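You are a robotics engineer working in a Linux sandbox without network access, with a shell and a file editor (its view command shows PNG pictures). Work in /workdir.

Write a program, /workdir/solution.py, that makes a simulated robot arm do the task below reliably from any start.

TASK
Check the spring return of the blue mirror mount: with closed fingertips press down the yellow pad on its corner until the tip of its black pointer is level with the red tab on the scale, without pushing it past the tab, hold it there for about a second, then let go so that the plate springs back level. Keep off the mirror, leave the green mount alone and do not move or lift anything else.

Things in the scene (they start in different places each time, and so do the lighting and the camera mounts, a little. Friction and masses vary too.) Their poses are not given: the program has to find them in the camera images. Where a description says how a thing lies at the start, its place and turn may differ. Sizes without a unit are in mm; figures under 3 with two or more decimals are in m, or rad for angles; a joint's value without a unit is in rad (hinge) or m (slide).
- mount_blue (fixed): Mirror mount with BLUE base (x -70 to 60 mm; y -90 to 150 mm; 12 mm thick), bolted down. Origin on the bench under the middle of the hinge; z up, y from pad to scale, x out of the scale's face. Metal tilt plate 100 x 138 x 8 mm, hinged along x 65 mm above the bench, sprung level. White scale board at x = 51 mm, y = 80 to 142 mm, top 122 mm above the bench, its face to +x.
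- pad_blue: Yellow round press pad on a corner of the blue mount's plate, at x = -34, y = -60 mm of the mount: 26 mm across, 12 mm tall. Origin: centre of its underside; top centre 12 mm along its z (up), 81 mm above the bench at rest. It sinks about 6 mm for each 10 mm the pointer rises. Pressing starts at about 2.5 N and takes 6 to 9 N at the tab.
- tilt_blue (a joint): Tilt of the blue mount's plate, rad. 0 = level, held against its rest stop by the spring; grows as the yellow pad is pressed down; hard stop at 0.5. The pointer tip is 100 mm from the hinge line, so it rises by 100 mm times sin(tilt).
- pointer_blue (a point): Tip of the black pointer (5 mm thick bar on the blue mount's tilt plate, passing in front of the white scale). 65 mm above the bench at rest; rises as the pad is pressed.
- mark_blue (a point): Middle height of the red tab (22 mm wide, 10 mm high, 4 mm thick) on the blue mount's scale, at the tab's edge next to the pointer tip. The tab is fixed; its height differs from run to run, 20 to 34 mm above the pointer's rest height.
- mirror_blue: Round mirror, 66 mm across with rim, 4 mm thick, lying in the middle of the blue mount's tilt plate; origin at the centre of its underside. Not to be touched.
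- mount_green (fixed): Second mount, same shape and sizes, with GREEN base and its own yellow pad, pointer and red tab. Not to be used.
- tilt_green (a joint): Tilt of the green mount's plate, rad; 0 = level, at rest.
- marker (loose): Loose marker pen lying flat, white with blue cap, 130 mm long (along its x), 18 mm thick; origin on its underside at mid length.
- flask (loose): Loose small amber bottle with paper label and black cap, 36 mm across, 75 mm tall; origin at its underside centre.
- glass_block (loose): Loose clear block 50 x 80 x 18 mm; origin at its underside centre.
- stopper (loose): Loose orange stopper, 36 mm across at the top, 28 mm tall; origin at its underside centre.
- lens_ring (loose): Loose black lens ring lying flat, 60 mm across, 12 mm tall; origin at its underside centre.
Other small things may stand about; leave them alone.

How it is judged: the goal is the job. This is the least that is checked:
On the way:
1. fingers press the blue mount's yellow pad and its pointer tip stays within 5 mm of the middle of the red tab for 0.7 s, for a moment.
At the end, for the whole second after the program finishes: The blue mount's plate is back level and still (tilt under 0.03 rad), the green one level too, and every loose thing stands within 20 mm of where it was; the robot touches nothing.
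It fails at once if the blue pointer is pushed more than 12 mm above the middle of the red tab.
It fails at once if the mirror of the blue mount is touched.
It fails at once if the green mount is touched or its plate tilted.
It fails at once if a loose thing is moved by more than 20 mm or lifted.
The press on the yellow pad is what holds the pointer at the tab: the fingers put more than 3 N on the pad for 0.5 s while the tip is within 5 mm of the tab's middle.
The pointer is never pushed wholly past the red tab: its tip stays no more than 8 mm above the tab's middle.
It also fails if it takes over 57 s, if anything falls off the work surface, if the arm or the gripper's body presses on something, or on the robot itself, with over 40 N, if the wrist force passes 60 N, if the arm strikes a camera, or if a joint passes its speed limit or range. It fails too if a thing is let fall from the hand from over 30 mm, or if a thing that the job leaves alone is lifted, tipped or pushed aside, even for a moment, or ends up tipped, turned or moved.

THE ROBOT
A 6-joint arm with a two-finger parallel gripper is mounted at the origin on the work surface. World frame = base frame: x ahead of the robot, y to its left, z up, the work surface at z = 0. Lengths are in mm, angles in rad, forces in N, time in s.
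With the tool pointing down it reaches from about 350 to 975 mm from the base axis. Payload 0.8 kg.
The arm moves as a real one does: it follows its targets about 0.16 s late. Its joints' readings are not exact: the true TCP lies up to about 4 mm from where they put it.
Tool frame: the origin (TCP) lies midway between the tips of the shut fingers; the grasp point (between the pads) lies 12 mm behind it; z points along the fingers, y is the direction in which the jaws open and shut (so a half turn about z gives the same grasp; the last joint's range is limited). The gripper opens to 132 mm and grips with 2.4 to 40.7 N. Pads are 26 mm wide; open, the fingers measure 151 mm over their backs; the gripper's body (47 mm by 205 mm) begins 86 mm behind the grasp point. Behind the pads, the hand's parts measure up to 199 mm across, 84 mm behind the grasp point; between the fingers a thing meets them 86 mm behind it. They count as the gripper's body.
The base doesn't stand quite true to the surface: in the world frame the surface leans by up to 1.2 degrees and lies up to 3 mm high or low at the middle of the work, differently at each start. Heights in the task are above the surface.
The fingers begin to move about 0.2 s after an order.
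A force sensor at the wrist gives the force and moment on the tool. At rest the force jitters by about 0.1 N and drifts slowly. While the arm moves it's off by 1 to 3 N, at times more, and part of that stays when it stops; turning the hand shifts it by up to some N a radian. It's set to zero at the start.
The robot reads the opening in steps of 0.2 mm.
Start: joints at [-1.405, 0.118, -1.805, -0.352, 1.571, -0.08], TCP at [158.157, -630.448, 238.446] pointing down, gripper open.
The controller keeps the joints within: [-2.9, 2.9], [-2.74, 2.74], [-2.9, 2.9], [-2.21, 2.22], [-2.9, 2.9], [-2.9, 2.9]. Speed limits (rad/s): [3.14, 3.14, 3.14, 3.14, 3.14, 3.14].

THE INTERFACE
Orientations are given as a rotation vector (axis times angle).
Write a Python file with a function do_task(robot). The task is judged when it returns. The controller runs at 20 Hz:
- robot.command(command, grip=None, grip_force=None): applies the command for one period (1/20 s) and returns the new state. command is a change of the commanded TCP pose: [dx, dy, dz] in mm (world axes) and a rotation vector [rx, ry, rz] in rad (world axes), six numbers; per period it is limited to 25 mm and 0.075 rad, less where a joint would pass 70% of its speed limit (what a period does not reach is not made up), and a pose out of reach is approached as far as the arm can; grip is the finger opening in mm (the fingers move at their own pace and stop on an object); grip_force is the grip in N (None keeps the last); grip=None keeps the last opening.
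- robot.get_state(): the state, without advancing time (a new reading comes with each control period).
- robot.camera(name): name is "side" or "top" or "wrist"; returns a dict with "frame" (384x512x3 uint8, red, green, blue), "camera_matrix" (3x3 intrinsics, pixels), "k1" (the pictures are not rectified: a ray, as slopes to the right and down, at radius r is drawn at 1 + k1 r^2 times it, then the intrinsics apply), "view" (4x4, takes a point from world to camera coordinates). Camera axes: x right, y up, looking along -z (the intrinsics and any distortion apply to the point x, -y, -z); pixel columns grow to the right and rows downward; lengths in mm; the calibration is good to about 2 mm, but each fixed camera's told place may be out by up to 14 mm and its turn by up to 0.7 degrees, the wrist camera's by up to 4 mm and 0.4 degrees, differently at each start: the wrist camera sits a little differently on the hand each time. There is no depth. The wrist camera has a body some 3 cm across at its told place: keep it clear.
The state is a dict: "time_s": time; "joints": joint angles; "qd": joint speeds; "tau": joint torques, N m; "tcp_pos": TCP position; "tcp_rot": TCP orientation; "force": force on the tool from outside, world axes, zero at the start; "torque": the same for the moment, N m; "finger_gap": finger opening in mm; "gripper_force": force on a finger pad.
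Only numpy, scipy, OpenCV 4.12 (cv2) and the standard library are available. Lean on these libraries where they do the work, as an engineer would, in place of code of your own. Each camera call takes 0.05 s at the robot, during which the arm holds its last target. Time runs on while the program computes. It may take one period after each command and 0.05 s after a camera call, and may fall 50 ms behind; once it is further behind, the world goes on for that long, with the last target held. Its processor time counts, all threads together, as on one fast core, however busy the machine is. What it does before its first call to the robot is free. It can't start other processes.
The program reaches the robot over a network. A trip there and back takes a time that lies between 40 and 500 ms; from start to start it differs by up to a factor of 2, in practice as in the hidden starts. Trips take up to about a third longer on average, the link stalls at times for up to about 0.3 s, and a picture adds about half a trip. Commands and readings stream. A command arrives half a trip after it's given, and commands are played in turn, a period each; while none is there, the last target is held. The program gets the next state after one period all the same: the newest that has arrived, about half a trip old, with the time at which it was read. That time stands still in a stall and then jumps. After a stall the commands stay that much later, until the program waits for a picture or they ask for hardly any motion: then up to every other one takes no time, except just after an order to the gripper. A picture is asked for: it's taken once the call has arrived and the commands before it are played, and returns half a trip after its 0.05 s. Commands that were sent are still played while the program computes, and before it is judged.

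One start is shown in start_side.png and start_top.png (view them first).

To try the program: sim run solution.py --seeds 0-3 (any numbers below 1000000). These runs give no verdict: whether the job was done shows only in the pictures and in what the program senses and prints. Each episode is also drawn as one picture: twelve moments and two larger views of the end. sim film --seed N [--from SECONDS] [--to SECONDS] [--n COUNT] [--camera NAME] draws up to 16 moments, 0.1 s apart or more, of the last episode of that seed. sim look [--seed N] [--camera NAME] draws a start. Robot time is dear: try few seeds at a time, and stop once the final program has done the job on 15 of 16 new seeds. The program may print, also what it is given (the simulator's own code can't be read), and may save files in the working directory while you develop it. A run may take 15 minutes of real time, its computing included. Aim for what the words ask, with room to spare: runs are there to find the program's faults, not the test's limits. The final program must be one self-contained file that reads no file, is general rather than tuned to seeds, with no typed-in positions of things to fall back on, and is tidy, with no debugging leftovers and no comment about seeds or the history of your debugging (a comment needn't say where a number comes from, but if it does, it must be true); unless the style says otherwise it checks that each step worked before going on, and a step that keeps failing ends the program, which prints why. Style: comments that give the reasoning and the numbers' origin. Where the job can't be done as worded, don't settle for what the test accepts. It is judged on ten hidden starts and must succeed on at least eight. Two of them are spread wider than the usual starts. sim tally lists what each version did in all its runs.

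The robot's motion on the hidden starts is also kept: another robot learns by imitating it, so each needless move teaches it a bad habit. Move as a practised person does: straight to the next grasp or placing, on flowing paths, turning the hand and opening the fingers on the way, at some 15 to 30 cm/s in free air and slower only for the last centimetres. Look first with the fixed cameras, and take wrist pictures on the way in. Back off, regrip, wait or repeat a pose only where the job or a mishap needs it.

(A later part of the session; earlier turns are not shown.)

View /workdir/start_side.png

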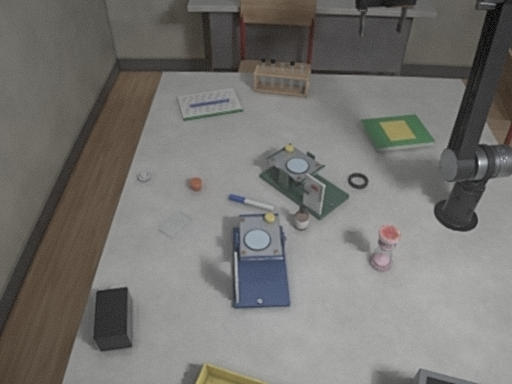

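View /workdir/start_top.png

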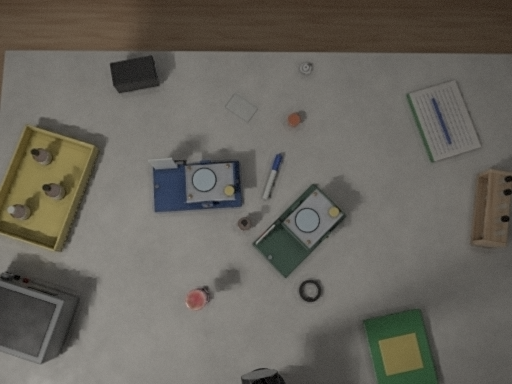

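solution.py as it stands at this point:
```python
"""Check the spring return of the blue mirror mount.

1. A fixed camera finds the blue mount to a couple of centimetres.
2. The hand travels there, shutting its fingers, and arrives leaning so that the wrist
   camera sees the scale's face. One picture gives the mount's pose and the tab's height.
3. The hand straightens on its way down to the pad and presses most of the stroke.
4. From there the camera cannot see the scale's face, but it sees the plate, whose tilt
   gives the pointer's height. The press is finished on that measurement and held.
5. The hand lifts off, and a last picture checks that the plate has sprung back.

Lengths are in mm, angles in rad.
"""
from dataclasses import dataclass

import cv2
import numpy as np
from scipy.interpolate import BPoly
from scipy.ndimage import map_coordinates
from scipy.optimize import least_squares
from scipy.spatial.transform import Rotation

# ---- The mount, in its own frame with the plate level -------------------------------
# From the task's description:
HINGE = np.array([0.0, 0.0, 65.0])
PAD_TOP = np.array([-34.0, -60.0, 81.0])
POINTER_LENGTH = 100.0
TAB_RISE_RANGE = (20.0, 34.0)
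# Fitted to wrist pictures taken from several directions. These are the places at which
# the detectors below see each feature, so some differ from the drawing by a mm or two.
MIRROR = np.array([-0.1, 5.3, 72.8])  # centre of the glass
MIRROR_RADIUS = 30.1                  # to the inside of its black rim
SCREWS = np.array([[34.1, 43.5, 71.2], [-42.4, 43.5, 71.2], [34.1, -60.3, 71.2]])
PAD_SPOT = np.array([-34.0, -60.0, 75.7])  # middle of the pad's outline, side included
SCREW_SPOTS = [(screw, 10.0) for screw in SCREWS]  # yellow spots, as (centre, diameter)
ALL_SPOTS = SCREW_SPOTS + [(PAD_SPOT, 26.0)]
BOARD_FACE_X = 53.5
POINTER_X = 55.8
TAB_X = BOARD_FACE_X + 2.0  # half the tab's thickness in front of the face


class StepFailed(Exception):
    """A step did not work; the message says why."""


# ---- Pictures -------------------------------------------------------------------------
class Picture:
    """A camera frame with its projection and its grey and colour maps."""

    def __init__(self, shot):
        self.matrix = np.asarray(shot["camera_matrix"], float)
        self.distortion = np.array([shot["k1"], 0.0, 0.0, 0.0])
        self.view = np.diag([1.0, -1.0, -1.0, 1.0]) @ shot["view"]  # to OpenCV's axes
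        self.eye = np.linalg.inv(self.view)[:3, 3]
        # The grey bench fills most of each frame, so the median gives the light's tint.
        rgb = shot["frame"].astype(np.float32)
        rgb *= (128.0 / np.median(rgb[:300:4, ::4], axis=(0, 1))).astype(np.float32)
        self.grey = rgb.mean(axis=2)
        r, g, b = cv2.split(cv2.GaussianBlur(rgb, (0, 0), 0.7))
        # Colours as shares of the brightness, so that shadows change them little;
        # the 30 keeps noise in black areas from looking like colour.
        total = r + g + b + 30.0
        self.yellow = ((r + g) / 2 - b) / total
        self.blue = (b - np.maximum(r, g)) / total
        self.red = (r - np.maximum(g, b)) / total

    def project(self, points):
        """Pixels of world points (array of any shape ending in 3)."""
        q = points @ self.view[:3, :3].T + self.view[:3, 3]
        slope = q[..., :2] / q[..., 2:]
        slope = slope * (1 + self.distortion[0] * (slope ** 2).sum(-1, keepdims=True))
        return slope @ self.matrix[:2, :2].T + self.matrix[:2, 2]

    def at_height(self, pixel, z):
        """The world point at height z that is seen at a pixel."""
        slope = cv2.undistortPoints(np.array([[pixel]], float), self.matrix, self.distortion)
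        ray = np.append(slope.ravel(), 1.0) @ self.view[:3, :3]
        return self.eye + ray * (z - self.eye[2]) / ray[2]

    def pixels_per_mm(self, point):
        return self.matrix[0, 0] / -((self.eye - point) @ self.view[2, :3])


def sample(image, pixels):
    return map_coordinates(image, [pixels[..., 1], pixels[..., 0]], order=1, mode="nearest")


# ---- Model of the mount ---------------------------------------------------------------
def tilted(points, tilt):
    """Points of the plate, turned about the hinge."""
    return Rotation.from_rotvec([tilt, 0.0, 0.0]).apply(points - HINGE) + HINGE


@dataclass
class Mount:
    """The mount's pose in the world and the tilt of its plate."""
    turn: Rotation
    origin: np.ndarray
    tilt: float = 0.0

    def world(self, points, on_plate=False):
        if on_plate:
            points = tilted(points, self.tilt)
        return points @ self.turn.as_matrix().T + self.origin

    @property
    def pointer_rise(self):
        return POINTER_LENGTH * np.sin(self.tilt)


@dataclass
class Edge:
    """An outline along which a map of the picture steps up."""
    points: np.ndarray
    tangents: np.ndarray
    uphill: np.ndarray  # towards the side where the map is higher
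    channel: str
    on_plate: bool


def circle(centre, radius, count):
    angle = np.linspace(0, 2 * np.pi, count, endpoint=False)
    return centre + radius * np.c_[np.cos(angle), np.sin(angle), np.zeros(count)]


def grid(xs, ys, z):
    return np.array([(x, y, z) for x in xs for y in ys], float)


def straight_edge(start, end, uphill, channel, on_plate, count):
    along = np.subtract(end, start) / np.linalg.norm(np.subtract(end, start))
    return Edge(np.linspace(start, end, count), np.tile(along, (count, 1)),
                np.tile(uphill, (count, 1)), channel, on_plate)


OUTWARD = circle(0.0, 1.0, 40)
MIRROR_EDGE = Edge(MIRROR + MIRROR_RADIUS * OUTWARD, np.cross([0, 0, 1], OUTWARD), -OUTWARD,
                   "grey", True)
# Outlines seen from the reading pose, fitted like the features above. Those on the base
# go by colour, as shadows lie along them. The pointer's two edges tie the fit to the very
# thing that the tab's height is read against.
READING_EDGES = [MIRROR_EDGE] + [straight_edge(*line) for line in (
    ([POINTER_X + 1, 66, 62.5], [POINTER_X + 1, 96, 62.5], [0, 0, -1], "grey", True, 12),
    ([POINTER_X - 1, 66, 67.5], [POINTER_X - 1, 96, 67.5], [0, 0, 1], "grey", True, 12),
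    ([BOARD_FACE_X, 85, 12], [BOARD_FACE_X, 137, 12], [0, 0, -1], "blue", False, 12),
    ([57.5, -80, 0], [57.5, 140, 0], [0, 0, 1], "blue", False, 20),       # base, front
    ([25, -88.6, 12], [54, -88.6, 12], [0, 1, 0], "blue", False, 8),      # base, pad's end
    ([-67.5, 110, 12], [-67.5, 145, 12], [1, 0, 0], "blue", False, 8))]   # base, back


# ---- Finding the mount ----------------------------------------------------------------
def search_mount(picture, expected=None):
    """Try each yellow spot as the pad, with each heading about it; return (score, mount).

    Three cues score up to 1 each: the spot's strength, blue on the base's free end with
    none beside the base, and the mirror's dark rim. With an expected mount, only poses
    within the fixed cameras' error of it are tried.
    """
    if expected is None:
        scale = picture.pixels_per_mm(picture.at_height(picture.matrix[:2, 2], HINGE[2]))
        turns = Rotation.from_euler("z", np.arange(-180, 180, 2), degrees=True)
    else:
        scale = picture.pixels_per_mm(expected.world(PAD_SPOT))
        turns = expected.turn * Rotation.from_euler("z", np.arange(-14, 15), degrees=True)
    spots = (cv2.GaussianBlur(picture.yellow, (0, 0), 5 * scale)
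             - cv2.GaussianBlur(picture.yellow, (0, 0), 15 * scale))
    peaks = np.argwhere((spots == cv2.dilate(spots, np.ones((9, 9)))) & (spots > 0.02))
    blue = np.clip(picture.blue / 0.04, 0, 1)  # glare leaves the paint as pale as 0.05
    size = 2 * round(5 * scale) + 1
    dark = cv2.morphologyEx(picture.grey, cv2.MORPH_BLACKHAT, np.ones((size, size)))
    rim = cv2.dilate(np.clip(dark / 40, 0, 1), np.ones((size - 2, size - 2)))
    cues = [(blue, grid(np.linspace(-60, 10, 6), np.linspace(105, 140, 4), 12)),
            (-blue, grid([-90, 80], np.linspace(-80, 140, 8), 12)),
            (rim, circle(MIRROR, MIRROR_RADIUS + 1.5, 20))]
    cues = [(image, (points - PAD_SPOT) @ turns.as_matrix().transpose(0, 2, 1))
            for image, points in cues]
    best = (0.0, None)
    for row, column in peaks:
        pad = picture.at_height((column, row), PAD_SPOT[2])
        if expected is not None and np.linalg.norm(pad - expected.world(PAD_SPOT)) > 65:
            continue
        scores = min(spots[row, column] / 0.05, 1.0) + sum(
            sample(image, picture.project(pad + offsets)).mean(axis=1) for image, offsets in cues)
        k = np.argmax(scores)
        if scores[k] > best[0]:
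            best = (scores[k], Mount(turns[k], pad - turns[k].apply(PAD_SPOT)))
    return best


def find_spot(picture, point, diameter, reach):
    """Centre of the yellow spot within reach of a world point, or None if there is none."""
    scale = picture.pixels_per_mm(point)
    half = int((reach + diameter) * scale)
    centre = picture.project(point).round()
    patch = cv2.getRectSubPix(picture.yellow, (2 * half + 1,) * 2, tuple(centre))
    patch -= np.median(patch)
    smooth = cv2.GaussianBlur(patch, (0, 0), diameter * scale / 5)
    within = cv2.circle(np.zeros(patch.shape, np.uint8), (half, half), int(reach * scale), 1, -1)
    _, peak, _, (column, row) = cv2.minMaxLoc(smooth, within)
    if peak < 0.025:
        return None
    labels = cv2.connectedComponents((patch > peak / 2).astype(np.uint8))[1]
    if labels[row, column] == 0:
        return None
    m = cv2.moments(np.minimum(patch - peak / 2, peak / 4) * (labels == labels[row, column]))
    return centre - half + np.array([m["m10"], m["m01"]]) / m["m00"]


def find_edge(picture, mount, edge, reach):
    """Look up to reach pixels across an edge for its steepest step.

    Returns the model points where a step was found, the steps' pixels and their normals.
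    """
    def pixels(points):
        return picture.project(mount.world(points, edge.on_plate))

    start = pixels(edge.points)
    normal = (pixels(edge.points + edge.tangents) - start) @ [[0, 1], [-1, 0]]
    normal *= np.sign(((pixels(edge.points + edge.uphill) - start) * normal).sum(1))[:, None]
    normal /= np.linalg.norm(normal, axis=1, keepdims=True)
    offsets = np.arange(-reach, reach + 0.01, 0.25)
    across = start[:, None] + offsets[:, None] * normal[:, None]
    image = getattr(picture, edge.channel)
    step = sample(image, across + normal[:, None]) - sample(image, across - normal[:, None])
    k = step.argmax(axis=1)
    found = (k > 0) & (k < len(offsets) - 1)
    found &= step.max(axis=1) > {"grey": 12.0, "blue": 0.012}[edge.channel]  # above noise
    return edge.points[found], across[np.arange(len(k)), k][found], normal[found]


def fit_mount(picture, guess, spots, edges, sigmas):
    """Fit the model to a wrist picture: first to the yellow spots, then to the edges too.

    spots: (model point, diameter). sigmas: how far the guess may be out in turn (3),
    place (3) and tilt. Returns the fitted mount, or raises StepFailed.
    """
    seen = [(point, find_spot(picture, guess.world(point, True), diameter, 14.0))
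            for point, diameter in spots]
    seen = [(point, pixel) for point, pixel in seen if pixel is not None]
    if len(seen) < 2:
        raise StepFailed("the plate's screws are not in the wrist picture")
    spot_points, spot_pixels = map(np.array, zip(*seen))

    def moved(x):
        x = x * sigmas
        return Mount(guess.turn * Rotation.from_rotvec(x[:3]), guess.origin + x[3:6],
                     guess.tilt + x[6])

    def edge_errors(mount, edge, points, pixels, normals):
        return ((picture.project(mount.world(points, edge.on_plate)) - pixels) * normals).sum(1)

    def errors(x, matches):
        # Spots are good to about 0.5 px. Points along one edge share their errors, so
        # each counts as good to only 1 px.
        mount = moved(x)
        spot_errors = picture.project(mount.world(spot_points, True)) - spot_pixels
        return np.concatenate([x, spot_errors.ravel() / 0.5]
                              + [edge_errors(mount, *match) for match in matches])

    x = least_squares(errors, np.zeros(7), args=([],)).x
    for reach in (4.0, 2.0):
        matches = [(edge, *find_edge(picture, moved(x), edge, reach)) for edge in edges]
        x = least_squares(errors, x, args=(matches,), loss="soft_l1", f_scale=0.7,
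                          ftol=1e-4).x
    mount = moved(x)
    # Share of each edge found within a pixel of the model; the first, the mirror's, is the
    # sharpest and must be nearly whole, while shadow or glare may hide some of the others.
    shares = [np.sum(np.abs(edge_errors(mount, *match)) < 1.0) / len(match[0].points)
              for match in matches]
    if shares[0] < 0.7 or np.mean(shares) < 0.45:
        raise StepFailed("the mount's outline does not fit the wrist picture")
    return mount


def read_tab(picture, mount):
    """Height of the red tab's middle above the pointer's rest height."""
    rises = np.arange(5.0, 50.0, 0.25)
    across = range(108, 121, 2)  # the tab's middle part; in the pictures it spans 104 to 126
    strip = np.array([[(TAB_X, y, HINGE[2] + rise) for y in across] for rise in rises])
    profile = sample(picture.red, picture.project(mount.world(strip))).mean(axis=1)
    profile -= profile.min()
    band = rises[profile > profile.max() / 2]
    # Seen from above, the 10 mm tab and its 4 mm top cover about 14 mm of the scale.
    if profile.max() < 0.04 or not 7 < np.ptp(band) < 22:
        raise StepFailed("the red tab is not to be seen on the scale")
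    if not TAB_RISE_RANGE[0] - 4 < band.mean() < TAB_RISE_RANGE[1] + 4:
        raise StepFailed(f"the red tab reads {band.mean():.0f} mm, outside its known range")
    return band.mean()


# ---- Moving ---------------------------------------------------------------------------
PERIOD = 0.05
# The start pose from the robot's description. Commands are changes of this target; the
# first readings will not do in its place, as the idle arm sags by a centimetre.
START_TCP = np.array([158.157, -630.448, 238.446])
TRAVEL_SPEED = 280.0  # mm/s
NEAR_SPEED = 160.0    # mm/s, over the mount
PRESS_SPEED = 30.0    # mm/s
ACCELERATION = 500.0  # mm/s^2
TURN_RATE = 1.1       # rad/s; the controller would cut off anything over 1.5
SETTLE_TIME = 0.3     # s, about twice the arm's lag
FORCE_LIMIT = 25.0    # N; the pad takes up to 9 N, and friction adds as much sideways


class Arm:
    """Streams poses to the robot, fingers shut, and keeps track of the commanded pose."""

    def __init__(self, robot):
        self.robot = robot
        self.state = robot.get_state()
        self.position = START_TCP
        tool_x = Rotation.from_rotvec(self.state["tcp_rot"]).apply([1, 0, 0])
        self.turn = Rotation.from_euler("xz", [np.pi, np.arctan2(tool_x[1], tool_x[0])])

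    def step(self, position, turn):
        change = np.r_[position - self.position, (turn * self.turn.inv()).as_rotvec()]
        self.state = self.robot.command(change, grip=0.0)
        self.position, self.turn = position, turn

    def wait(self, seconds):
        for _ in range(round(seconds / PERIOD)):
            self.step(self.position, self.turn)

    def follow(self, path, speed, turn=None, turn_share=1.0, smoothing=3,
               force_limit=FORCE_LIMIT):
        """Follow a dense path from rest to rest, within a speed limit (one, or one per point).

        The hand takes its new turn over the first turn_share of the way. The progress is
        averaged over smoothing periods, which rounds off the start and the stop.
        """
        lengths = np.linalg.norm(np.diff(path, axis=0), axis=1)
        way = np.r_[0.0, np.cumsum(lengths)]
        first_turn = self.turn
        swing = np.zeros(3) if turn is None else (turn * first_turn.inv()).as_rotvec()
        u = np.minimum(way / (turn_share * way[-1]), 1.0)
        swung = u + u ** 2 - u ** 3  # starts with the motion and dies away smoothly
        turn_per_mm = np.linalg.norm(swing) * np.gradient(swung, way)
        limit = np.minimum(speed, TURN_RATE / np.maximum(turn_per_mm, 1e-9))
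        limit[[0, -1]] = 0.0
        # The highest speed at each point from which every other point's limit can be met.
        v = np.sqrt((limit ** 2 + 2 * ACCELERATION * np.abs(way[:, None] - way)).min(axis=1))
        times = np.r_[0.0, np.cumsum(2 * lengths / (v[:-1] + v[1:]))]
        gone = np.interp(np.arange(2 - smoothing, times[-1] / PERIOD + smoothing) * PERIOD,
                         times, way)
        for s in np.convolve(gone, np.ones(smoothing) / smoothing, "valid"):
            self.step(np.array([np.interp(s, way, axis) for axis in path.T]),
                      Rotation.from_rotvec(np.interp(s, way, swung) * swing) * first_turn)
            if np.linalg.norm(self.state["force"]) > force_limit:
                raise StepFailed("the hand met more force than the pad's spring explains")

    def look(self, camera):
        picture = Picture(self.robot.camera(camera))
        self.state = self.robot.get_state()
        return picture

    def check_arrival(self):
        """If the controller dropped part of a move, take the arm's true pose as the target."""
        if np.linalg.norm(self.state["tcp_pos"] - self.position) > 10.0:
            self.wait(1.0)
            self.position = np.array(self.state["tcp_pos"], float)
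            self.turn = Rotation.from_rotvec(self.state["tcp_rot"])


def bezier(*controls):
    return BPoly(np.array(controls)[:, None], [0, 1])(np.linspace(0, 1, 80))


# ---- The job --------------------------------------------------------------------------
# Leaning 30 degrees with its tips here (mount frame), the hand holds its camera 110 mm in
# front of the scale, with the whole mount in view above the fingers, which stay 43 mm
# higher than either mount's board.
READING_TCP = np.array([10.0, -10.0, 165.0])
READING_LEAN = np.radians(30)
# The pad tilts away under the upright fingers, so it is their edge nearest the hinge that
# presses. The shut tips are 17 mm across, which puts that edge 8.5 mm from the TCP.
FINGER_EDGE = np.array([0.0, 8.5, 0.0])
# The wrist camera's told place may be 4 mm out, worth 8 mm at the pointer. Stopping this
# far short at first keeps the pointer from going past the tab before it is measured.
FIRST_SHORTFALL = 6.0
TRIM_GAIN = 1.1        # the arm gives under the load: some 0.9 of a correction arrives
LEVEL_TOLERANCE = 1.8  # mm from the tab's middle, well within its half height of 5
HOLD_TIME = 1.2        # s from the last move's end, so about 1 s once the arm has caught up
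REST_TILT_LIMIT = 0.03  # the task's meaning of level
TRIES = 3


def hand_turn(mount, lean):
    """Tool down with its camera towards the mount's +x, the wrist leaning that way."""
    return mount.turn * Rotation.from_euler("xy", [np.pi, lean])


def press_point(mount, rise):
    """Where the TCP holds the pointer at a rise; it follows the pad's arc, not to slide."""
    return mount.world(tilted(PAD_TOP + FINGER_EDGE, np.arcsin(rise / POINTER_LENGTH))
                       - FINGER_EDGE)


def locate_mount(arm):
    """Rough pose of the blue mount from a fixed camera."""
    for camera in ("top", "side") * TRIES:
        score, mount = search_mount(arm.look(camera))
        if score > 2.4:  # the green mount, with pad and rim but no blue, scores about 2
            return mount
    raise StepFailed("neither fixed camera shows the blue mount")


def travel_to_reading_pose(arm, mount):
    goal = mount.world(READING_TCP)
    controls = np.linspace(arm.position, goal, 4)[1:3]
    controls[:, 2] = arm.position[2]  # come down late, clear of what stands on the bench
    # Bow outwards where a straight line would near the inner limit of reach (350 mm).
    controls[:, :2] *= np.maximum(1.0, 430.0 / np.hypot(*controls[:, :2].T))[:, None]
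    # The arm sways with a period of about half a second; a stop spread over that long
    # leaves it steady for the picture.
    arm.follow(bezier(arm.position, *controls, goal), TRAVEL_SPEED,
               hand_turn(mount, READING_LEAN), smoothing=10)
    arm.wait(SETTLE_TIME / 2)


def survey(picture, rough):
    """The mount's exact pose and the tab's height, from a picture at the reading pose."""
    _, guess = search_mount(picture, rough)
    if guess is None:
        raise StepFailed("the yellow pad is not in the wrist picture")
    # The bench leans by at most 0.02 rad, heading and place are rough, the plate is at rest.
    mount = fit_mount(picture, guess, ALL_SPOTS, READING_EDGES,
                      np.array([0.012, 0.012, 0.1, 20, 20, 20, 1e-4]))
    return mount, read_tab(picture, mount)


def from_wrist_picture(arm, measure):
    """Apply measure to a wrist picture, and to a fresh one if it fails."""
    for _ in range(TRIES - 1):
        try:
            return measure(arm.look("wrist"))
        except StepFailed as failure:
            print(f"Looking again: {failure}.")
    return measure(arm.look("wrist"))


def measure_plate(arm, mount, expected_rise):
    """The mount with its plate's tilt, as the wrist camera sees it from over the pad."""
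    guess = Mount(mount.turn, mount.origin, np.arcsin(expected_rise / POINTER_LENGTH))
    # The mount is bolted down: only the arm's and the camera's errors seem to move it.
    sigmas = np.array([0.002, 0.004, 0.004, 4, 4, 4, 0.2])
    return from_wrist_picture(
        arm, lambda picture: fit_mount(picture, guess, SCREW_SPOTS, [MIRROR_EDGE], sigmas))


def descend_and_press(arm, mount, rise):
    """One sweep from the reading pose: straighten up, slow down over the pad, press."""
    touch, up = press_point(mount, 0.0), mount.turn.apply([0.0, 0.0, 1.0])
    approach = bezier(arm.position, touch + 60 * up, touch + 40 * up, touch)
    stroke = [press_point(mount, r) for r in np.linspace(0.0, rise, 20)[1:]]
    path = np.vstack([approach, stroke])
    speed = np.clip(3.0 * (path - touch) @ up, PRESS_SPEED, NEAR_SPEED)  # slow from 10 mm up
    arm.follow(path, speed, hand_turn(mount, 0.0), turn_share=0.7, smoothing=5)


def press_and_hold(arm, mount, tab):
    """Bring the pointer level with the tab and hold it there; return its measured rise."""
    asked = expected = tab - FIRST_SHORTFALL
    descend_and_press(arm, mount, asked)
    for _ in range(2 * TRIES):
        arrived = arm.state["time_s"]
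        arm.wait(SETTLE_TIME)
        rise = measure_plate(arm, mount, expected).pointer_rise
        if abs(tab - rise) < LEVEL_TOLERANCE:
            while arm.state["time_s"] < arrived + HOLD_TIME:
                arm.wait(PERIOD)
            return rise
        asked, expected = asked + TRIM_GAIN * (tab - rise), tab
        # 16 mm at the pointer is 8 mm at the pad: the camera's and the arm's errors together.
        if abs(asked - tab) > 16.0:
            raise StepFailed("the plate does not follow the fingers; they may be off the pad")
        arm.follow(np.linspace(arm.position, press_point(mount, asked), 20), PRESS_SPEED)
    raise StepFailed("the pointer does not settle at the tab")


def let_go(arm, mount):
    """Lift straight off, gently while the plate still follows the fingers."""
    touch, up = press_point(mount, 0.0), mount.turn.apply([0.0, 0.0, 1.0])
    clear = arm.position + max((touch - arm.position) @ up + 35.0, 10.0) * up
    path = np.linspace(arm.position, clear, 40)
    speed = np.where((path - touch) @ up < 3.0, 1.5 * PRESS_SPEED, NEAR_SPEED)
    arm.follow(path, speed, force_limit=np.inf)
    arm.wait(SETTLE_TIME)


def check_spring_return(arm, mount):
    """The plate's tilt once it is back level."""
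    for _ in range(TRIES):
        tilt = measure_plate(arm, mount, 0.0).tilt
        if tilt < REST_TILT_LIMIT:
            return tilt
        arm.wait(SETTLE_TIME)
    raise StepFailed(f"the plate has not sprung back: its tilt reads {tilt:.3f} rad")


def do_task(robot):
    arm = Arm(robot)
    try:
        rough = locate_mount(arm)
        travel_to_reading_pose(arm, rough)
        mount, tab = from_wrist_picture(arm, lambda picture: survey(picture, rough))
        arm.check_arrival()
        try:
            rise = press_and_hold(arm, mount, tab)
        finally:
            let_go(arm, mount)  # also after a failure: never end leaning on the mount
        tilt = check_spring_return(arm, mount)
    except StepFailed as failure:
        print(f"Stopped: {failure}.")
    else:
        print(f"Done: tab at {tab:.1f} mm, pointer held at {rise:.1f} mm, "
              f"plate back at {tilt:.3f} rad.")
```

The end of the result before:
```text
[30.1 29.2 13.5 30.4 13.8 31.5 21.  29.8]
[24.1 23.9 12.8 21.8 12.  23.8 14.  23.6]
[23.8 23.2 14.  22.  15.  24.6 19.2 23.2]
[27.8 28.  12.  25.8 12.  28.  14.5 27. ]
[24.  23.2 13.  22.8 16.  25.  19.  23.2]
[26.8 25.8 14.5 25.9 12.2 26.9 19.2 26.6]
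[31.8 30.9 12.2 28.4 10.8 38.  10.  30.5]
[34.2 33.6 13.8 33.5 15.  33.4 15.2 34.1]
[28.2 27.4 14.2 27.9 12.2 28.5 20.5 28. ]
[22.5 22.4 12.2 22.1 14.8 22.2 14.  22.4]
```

```bash
cd /workdir; python3 - <<'E'
s=open('solution.py').read()
i=s.index("    profile -= profile.min()");j=s.index("# ---- Moving")
s=s[:i]+'''    # The tab casts a red glow on the board, so go by its two edges, not by its colour's mean.
    slope = gaussian_filter1d(profile, 3, order=1)
    bottom, top = rises[slope.argmax()], rises[slope.argmin()]
    middle = (bottom + top) / 2
    # Seen from above, the 10 mm tab and its 4 mm top cover about 13 mm of the scale.
    if np.ptp(profile) < 0.04 or not 7 < top - bottom < 22:
        raise StepFailed("the red tab is not to be seen on the scale")
    if not TAB_RISE_RANGE[0] - 4 < middle < TAB_RISE_RANGE[1] + 4:
        raise StepFailed(f"the red tab reads {middle:.0f} mm, outside its known range")
    return middle


'''+s[j:]
s=s.replace("import map_coordinates","import gaussian_filter1d, map_coordinates")
open('solution.py','w').write(s)
E
sim run solution.py --seeds 1000-1007 | grep -v printed
```

```text
seed 1000: ran (10.96 s, 0.05 s of it while the program computed)
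  peaks (forces smoothed over 0.04 s; joint_speed as a share of its limit): {'wrist_N': 8.34, 'joint_speed': 0.49}
    Done: tab at 24.4 mm, pointer held at 24.3 mm, plate back at 0.003 rad.
seed 1001: ran (12.4 s)
  peaks (forces smoothed over 0.04 s; joint_speed as a share of its limit): {'wrist_N': 10.61, 'joint_speed': 0.49}
    Done: tab at 35.9 mm, pointer held at 36.5 mm, plate back at 0.010 rad.
seed 1002: ran (10.78 s)
  peaks (forces smoothed over 0.04 s; joint_speed as a share of its limit): {'wrist_N': 8.41, 'joint_speed': 0.48}
    Done: tab at 26.1 mm, pointer held at 26.0 mm, plate back at 0.003 rad.
seed 1003: ran (12.02 s, 0.07 s of it while the program computed)
  peaks (forces smoothed over 0.04 s; joint_speed as a share of its limit): {'wrist_N': 8.81, 'joint_speed': 0.41}
    Done: tab at 24.4 mm, pointer held at 24.8 mm, plate back at 0.005 rad.
seed 1004: ran (11.87 s)
  peaks (forces smoothed over 0.04 s; joint_speed as a share of its limit): {'wrist_N': 8.66, 'joint_speed': 0.45}
    Done: tab at 24.8 mm, pointer held at 25.9 mm, plate back at 0.013 rad.
seed 1005: ran (11.82 s)
  peaks (forces smoothed over 0.04 s; joint_speed as a share of its limit): {'wrist_N': 8.43, 'joint_speed': 0.49}
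    Done: tab at 24.4 mm, pointer held at 24.7 mm, plate back at 0.001 rad.
seed 1006: ran (10.2 s)
  peaks (forces smoothed over 0.04 s; joint_speed as a share of its limit): {'wrist_N': 10.92, 'joint_speed': 0.49}
    Done: tab at 32.1 mm, pointer held at 33.8 mm, plate back at -0.006 rad.
seed 1007: ran (10.17 s)
  peaks (forces smoothed over 0.04 s; joint_speed as a share of its limit): {'wrist_N': 8.21, 'joint_speed': 0.5}
    Done: tab at 27.4 mm, pointer held at 25.9 mm, plate back at 0.000 rad.
seed 1000 drawn, picture: /workdir/pics/film_23_1000.png
seed 1001 drawn, picture: /workdir/pics/film_23_1001.png
seed 1002 drawn, picture: /workdir/pics/film_23_1002.png
seed 1003 drawn, picture: /workdir/pics/film_23_1003.png
seed 1004 drawn, picture: /workdir/pics/film_23_1004.png
seed 1005 drawn, picture: /workdir/pics/film_23_1005.png
seed 1006 drawn, picture: /workdir/pics/film_23_1006.png
seed 1007 drawn, picture: /workdir/pics/film_23_1007.png
8 run
```

```bash
cd /workdir; mv d/r*.pkl old; cat solution.py rec.txt > dev.py; sim run dev.py --seeds 1001,1005 | grep -E "Done|pkl"; cat > tabv.py <<'E'
import pickle,glob,numpy as np,cv2
from solution import *
ims=[]
for f in sorted(glob.glob('d/r*.pkl')):
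    L=pickle.load(open(f,'rb'));P=L['pics'];p=Picture(P[1][1]);g=search_mount(Picture(P[0][1]))[1];M,tab=survey(p,g)
    Y,Z=np.meshgrid(np.arange(145,45,-.2),np.arange(130,53.2,-.1)[:768])
    uv=p.project(M.world(np.stack([55.5+0*Y,Y,Z],-1))).astype(np.float32)
    im=cv2.remap(P[1][1]['frame'],uv[...,0],uv[...,1],cv2.INTER_CUBIC)
    for z,c in((65,(0,255,0)),(65+tab,(0,255,255))): im[int((130-z)*10),::4]=c
    ims.append(np.hstack([im,cv2.resize(P[1][1]['frame'],None,fx=2,fy=2)]))
    rises=np.arange(15,50,1.5);print(tab,M.turn.inv().apply(p.eye-M.origin),(100*sample(p.red,p.project(M.world(np.array([[(TAB_X,y,65+r) for y in range(108,121,2)] for r in rises])))).mean(1)).round())
cv2.imwrite('v.png',np.vstack(ims)[...,::-1])
E
python3 tabv.py
```

View /workdir/v.png

```text
    Done: tab at 35.9 mm, pointer held at 36.5 mm, plate back at 0.010 rad.
    d/r218158415.pkl
    Done: tab at 24.4 mm, pointer held at 24.6 mm, plate back at 0.001 rad.
    d/r218159058.pkl
35.875 [161.29949375 -10.83530929 276.22713556] [ 0.  0.  0.  0.  0.  1.  2.  3.  6.  9. 13. 16. 18. 21. 22. 23. 24. 22.
 18. 12.  8.  5.  3.  2.]
24.375 [143.69986819  -6.9161194  272.98040459] [ 7. 10. 13. 16. 18. 19. 19. 20. 21. 22. 20. 17. 12.  8.  6.  4.  3.  3.
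  2.  1.  1.  1.  1.  1.]
```

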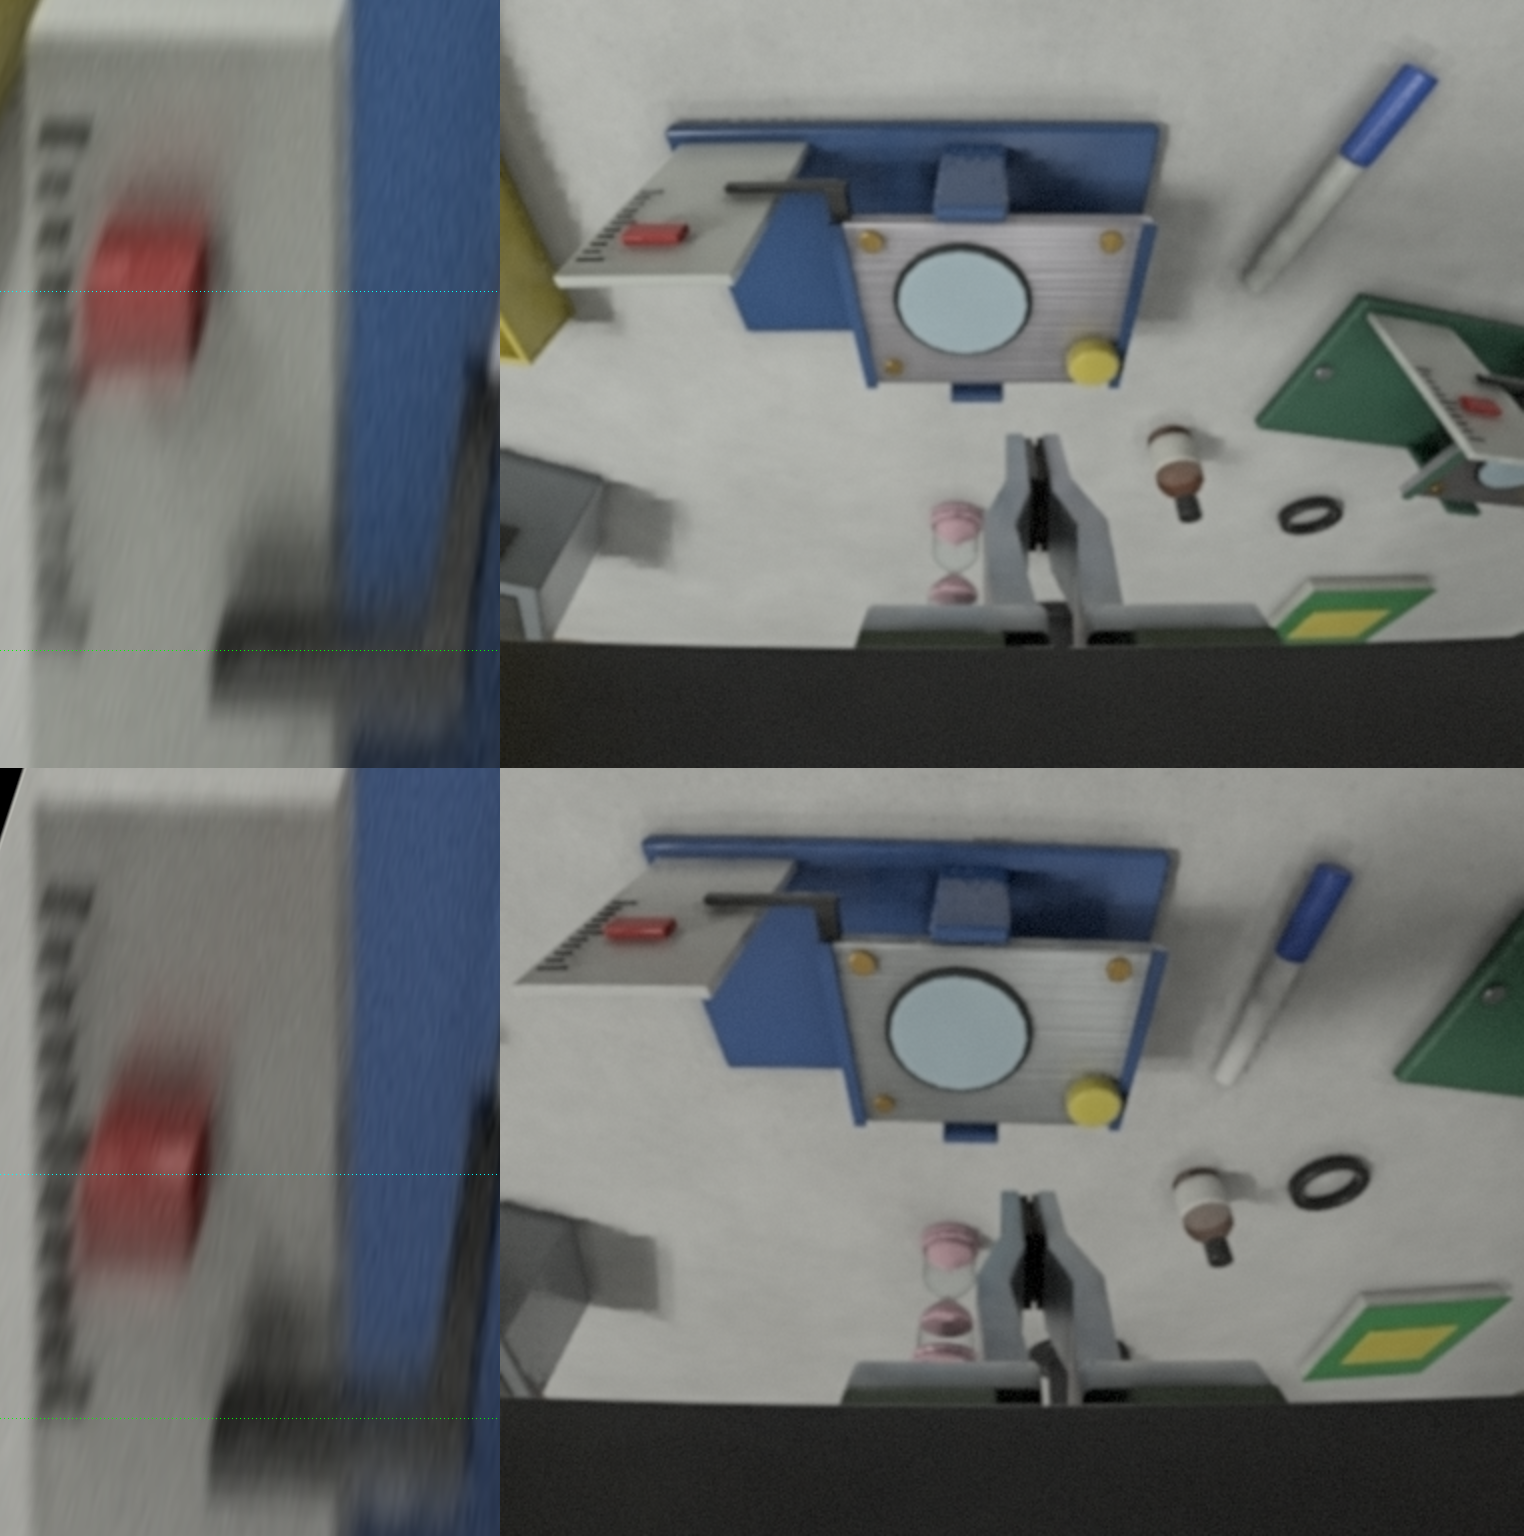

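```bash
cd /workdir; cat > edgeon.py <<'E'
import pickle,glob,numpy as np,cv2
from solution import *
from scipy.ndimage import gaussian_filter1d as gf
np.set_printoptions(precision=1,suppress=True)
ims=[]
items=[]
d=pickle.load(open('d/e3.pkl','rb'));items.append((d['w'][3][0],Mount(Rotation.from_rotvec([0.005,.01,-.3]),np.array([517,291,3.])),21))
d=pickle.load(open('d/e5.pkl','rb'));items.append((d['w'][4][0],Mount(Rotation.from_rotvec([0.005,.008,.26]),np.array([464,-155,-2.5])),26.5))
for f in sorted(glob.glob('old/r*.pkl')+glob.glob('d/r*.pkl')):
    P=pickle.load(open(f,'rb'))['pics'];M,tab=survey(Picture(P[1][1]),search_mount(Picture(P[0][1]))[1])
    if tab<25: items.append((P[-1][1],M,tab-1.5))
for c,M,tab in items[:8]:
    p=Picture(c);m=fit_mount(p,M,SCREW_SPOTS,[MIRROR_EDGE],np.array([.004,.004,.01,4,4,4,1e-4]))
    Y,X=np.meshgrid(np.arange(130,45,-.1),np.arange(65,45,-.1));Z=np.where(Y>101,65+tab,65)
    uv=p.project(m.world(np.stack([X,Y,Z],-1))).astype(np.float32)
    im=cv2.remap(c['frame'],uv[...,0],uv[...,1],cv2.INTER_CUBIC);im=np.clip(im*1.5,0,255).astype(np.uint8)
    for x in(53,55,57,59): im[int((65-x)*10),::8]=(0,255,0)
    ims.append(im);print(m.turn.inv().apply(p.eye-m.origin))
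ims+=[0*ims[0]]*(8-len(ims))
cv2.imwrite('v.png',np.vstack([np.hstack(ims[i:i+2]) for i in range(0,8,2)])[...,::-1])
E
python3 edgeon.py
```

View /workdir/v.png

```text
[ 53.8 -48.1 305.9]
[ 42.  -27.1 297.2]
[ 47.2 -54.5 279.7]
[ 44.6 -51.  283.6]
[ 46.7 -54.3 282.4]
[ 46.4 -52.9 282.1]
[ 44.6 -53.9 278.4]
```

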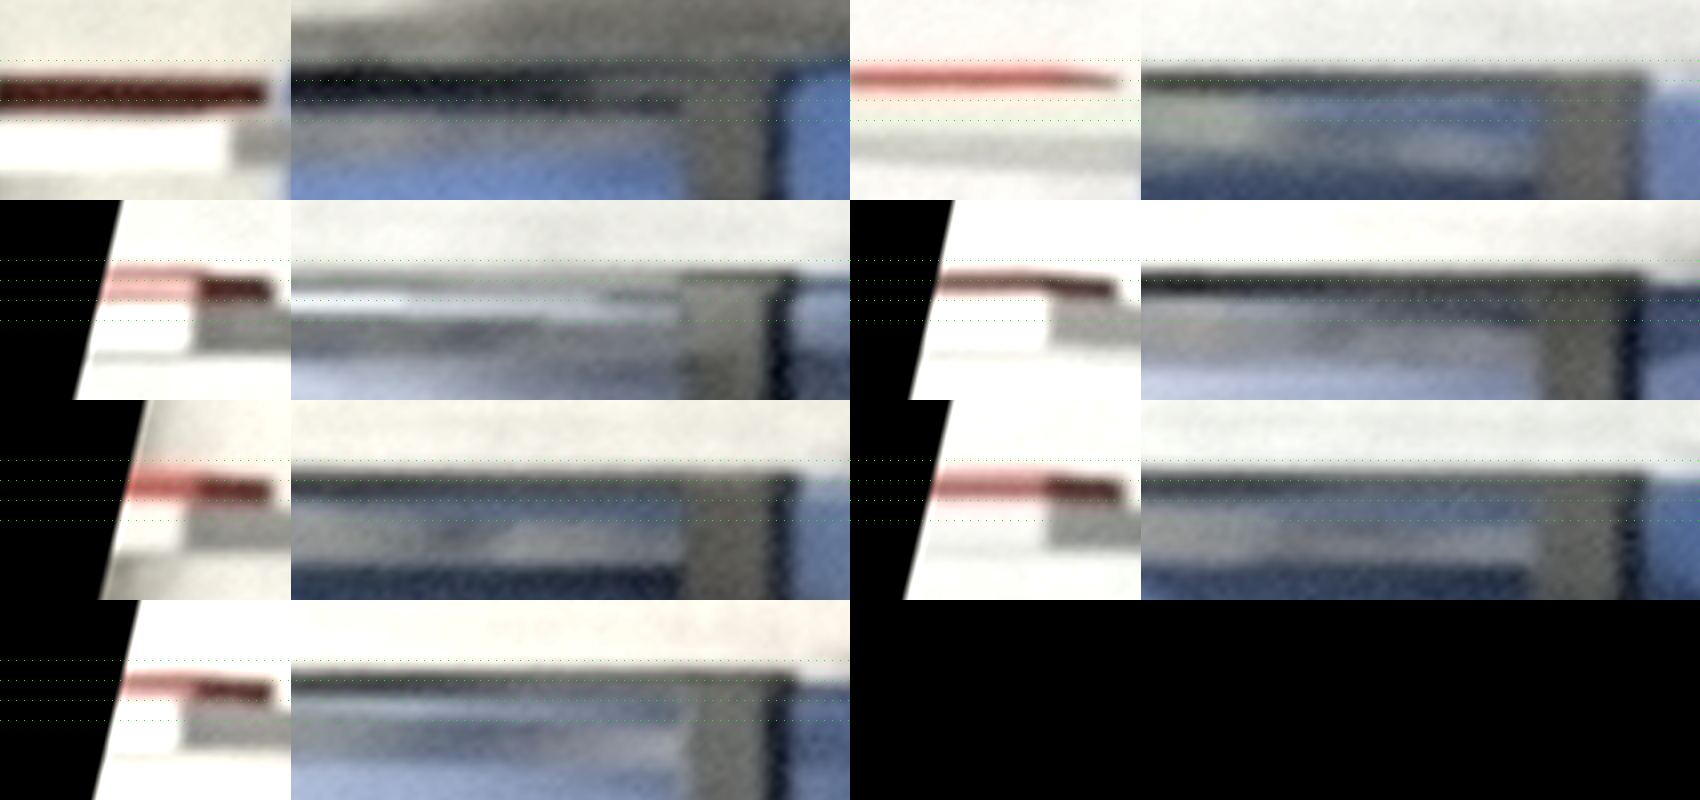

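```bash
cd /workdir; python3 - <<'E'
s=open('solution.py').read()
a="TAB_X = BOARD_FACE_X + 2.0  # half the tab's thickness in front of the face\n"
assert a in s
s=s.replace(a,"""# Edge-on pictures show the tab's middle 1.3 mm nearer the board than the pointer's. At the
# reading pose's steep angle that is worth 2 mm of apparent height.
TAB_X = POINTER_X - 1.3
""")
s=s.replace("    return middle\n","    return np.clip(middle, *TAB_RISE_RANGE)\n")
open('solution.py','w').write(s)
E
python3 - <<'E'
import pickle,glob,solution as S
from solution import *
S.TAB_RISE_RANGE=(10,45);o=[]
for f in sorted(glob.glob('old/r*.pkl')+glob.glob('d/r*.pkl')):
    P=pickle.load(open(f,'rb'))['pics'];o.append(survey(Picture(P[1][1]),search_mount(Picture(P[0][1]))[1])[1])
print(np.sort(o))
E
sim run solution.py --seeds 2000-2007 | grep -vE "printed|drawn"
```

```text
[20.75  21.625 21.75  22.25  22.375 24.375 25.625 26.125 27.5   29.5
 32.125 34.25 ]
seed 2000: ran (11.27 s)
  peaks (forces smoothed over 0.04 s; joint_speed as a share of its limit): {'wrist_N': 8.02, 'joint_speed': 0.47}
    Done: tab at 25.6 mm, pointer held at 25.3 mm, plate back at -0.005 rad.
seed 2001: ran (11.36 s)
  peaks (forces smoothed over 0.04 s; joint_speed as a share of its limit): {'wrist_N': 8.0, 'joint_speed': 0.43}
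    Done: tab at 26.2 mm, pointer held at 26.4 mm, plate back at 0.009 rad.
seed 2002: ran (10.79 s)
  peaks (forces smoothed over 0.04 s; joint_speed as a share of its limit): {'wrist_N': 6.92, 'joint_speed': 0.44}
    Done: tab at 21.6 mm, pointer held at 21.8 mm, plate back at 0.002 rad.
seed 2003: ran (9.54 s)
  peaks (forces smoothed over 0.04 s; joint_speed as a share of its limit): {'wrist_N': 6.81, 'joint_speed': 0.39}
    Done: tab at 21.8 mm, pointer held at 20.7 mm, plate back at 0.001 rad.
seed 2004: ran (9.55 s)
  peaks (forces smoothed over 0.04 s; joint_speed as a share of its limit): {'wrist_N': 8.99, 'joint_speed': 0.57}
    Done: tab at 29.0 mm, pointer held at 29.6 mm, plate back at -0.001 rad.
seed 2005: ran (12.73 s, 0.05 s of it while the program computed)
  peaks (forces smoothed over 0.04 s; joint_speed as a share of its limit): {'wrist_N': 8.35, 'joint_speed': 0.5}
    Done: tab at 26.9 mm, pointer held at 26.9 mm, plate back at 0.002 rad.
seed 2006: ran (11.83 s)
  peaks (forces smoothed over 0.04 s; joint_speed as a share of its limit): {'wrist_N': 7.98, 'joint_speed': 0.48}
    Done: tab at 21.4 mm, pointer held at 22.1 mm, plate back at 0.008 rad.
seed 2007: ran (10.38 s)
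  peaks (forces smoothed over 0.04 s; joint_speed as a share of its limit): {'wrist_N': 6.83, 'joint_speed': 0.38}
    Done: tab at 22.9 mm, pointer held at 22.4 mm, plate back at 0.004 rad.
8 run
```

```bash
cd /workdir; sim run solution.py --seeds 2008-2015 | grep -vE "printed"; sim tally | tail -4; sim film --seed 2005 --from 5 --to 12.7 --n 16 --camera wrist
```

```text
seed 2008: ran (10.48 s)
  peaks (forces smoothed over 0.04 s; joint_speed as a share of its limit): {'wrist_N': 6.47, 'joint_speed': 0.47}
    Done: tab at 20.8 mm, pointer held at 21.5 mm, plate back at 0.004 rad.
seed 2009: ran (12.17 s, 0.05 s of it while the program computed)
  peaks (forces smoothed over 0.04 s; joint_speed as a share of its limit): {'wrist_N': 8.67, 'joint_speed': 0.39}
    Done: tab at 23.2 mm, pointer held at 24.3 mm, plate back at -0.001 rad.
seed 2010: ran (11.67 s, 0.05 s of it while the program computed)
  peaks (forces smoothed over 0.04 s; joint_speed as a share of its limit): {'wrist_N': 7.73, 'joint_speed': 0.47}
    Done: tab at 22.2 mm, pointer held at 22.3 mm, plate back at 0.008 rad.
seed 2011: ran (9.94 s, 0.05 s of it while the program computed)
  peaks (forces smoothed over 0.04 s; joint_speed as a share of its limit): {'wrist_N': 7.92, 'joint_speed': 0.49}
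    Done: tab at 23.8 mm, pointer held at 23.5 mm, plate back at -0.001 rad.
seed 2012: ran (11.98 s, 0.06 s of it while the program computed)
  peaks (forces smoothed over 0.04 s; joint_speed as a share of its limit): {'wrist_N': 8.48, 'joint_speed': 0.47}
    Done: tab at 23.2 mm, pointer held at 24.0 mm, plate back at -0.001 rad.
seed 2013: ran (10.01 s)
  peaks (forces smoothed over 0.04 s; joint_speed as a share of its limit): {'wrist_N': 7.89, 'joint_speed': 0.39}
    Done: tab at 25.8 mm, pointer held at 24.0 mm, plate back at 0.004 rad.
seed 2014: ran (11.3 s)
  peaks (forces smoothed over 0.04 s; joint_speed as a share of its limit): {'wrist_N': 9.93, 'joint_speed': 0.5}
    Done: tab at 32.0 mm, pointer held at 31.2 mm, plate back at -0.002 rad.
seed 2015: ran (12.34 s)
  peaks (forces smoothed over 0.04 s; joint_speed as a share of its limit): {'wrist_N': 9.31, 'joint_speed': 0.43}
    Done: tab at 32.0 mm, pointer held at 31.1 mm, plate back at 0.005 rad.
seed 2008 drawn, picture: /workdir/pics/film_41_2008.png
seed 2009 drawn, picture: /workdir/pics/film_41_2009.png
seed 2010 drawn, picture: /workdir/pics/film_41_2010.png
seed 2011 drawn, picture: /workdir/pics/film_41_2011.png
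seed 2012 drawn, picture: /workdir/pics/film_41_2012.png
seed 2013 drawn, picture: /workdir/pics/film_41_2013.png
seed 2014 drawn, picture: /workdir/pics/film_41_2014.png
seed 2015 drawn, picture: /workdir/pics/film_41_2015.png
8 run
version 7, dev.py: 3 runs, on seeds 35,48,66; peak wrist force 10 N, highest fall 0 mm, largest shift of a thing to be left alone 0 mm
version 8, solution.py: 8 runs, on seeds 1000-1007; peak wrist force 11 N, highest fall 0 mm, largest shift of a thing to be left alone 0 mm
version 9, dev.py: 2 runs, on seeds 1001,1005; peak wrist force 11 N, highest fall 0 mm, largest shift of a thing to be left alone 0 mm
version 10, solution.py as it stands: 16 runs, on seeds 2000-2015; peak wrist force 10 N, highest fall 0 mm, largest shift of a thing to be left alone 0 mm
picture: /workdir/pics/part_0_2005.png
```

View /workdir/pics/part_0_2005.png

View /workdir/pics/film_41_2014.png

```bash
cd /workdir; sim tally | head -7; grep -nE "print|seed|open\(" solution.py
```

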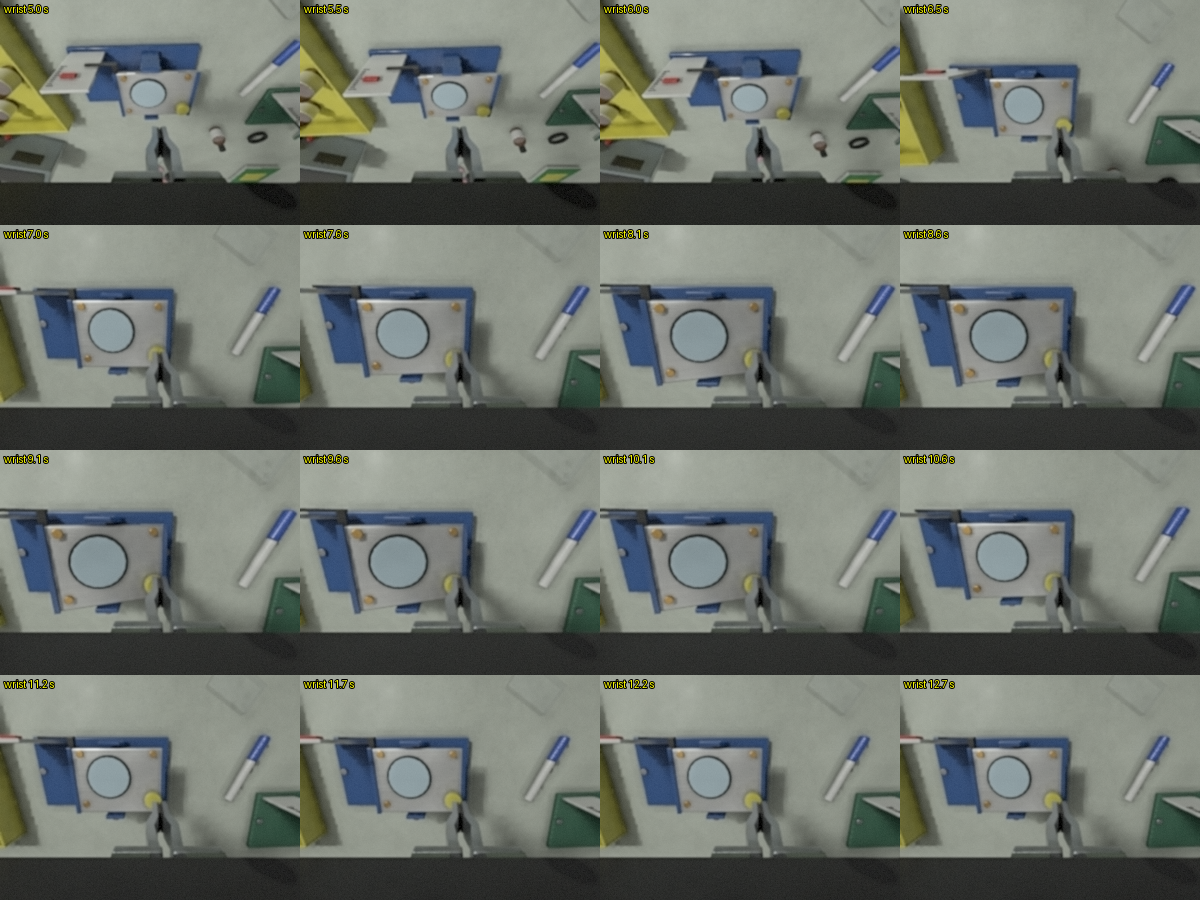

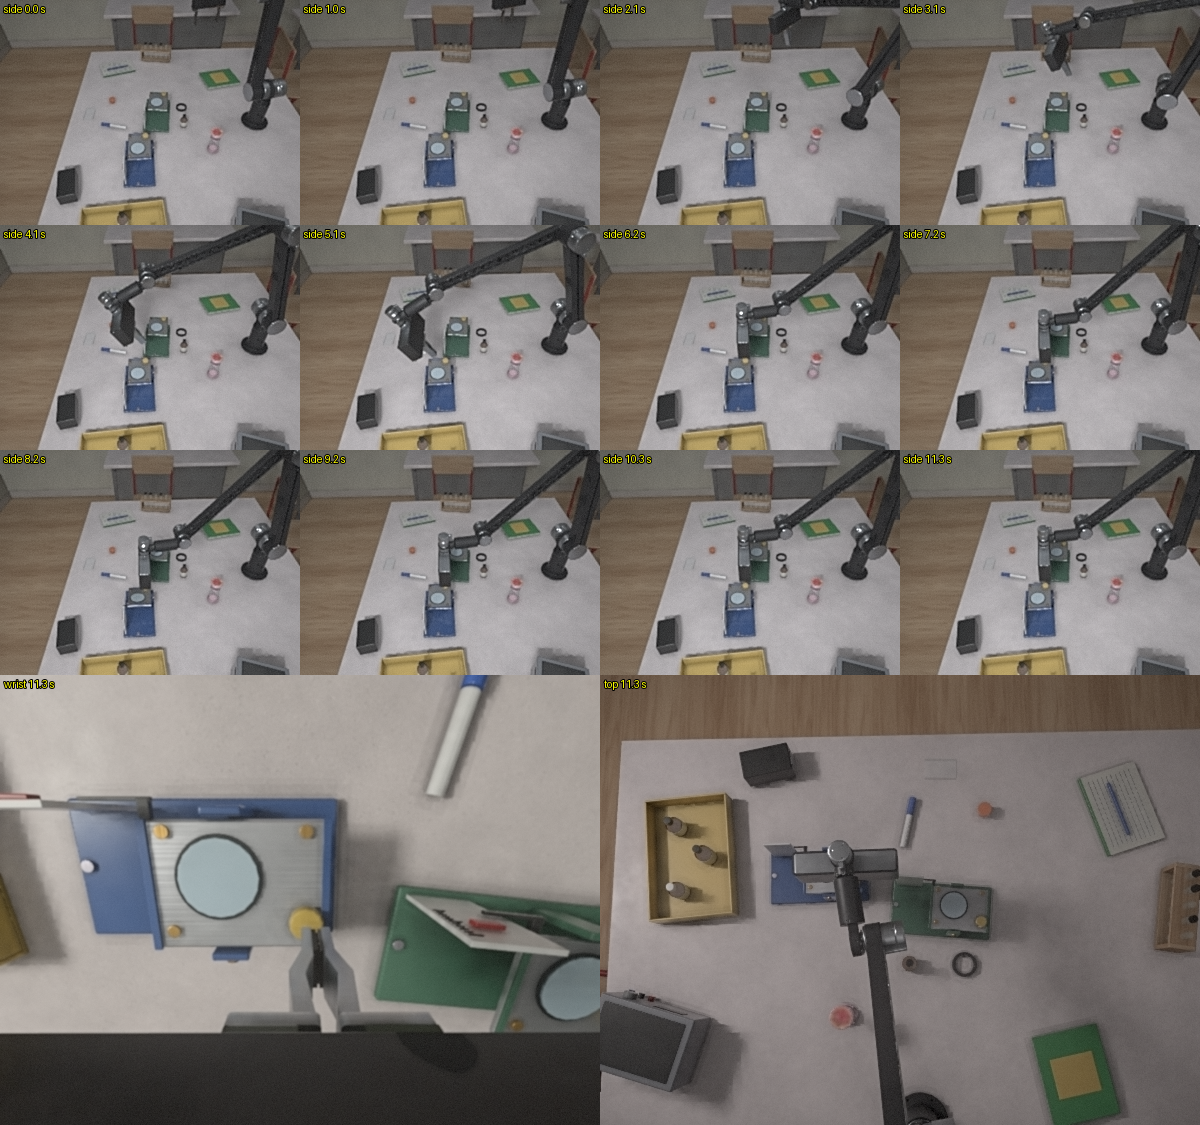

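```text
version 1, probe.py: 2 runs, on seeds 0-1; peak wrist force 1 N, highest fall 0 mm, largest shift of a thing to be left alone 0 mm
version 2, probe.py: 1 runs, on seeds 0; peak wrist force 2 N, highest fall 0 mm, largest shift of a thing to be left alone 0 mm
version 3, probe.py: 1 runs, on seeds 0; peak wrist force 1 N, highest fall 0 mm, largest shift of a thing to be left alone 0 mm
version 4, probe.py: 1 runs, on seeds 1; peak wrist force 3 N, highest fall 0 mm, largest shift of a thing to be left alone 0 mm
version 5, dev.py: 2 runs, on seeds 1-2; peak wrist force 9 N, highest fall 0 mm, largest shift of a thing to be left alone 0 mm
version 6, dev.py: 5 runs, on seeds 15,20,37,50,76; peak wrist force 12 N, highest fall 0 mm, largest shift of a thing to be left alone 0 mm
version 7, dev.py: 3 runs, on seeds 35,48,66; peak wrist force 10 N, highest fall 0 mm, largest shift of a thing to be left alone 0 mm
440:            print(f"Looking again: {failure}.")
516:        print(f"Stopped: {failure}.")
518:        print(f"Done: tab at {tab:.1f} mm, pointer held at {rise:.1f} mm, "
```

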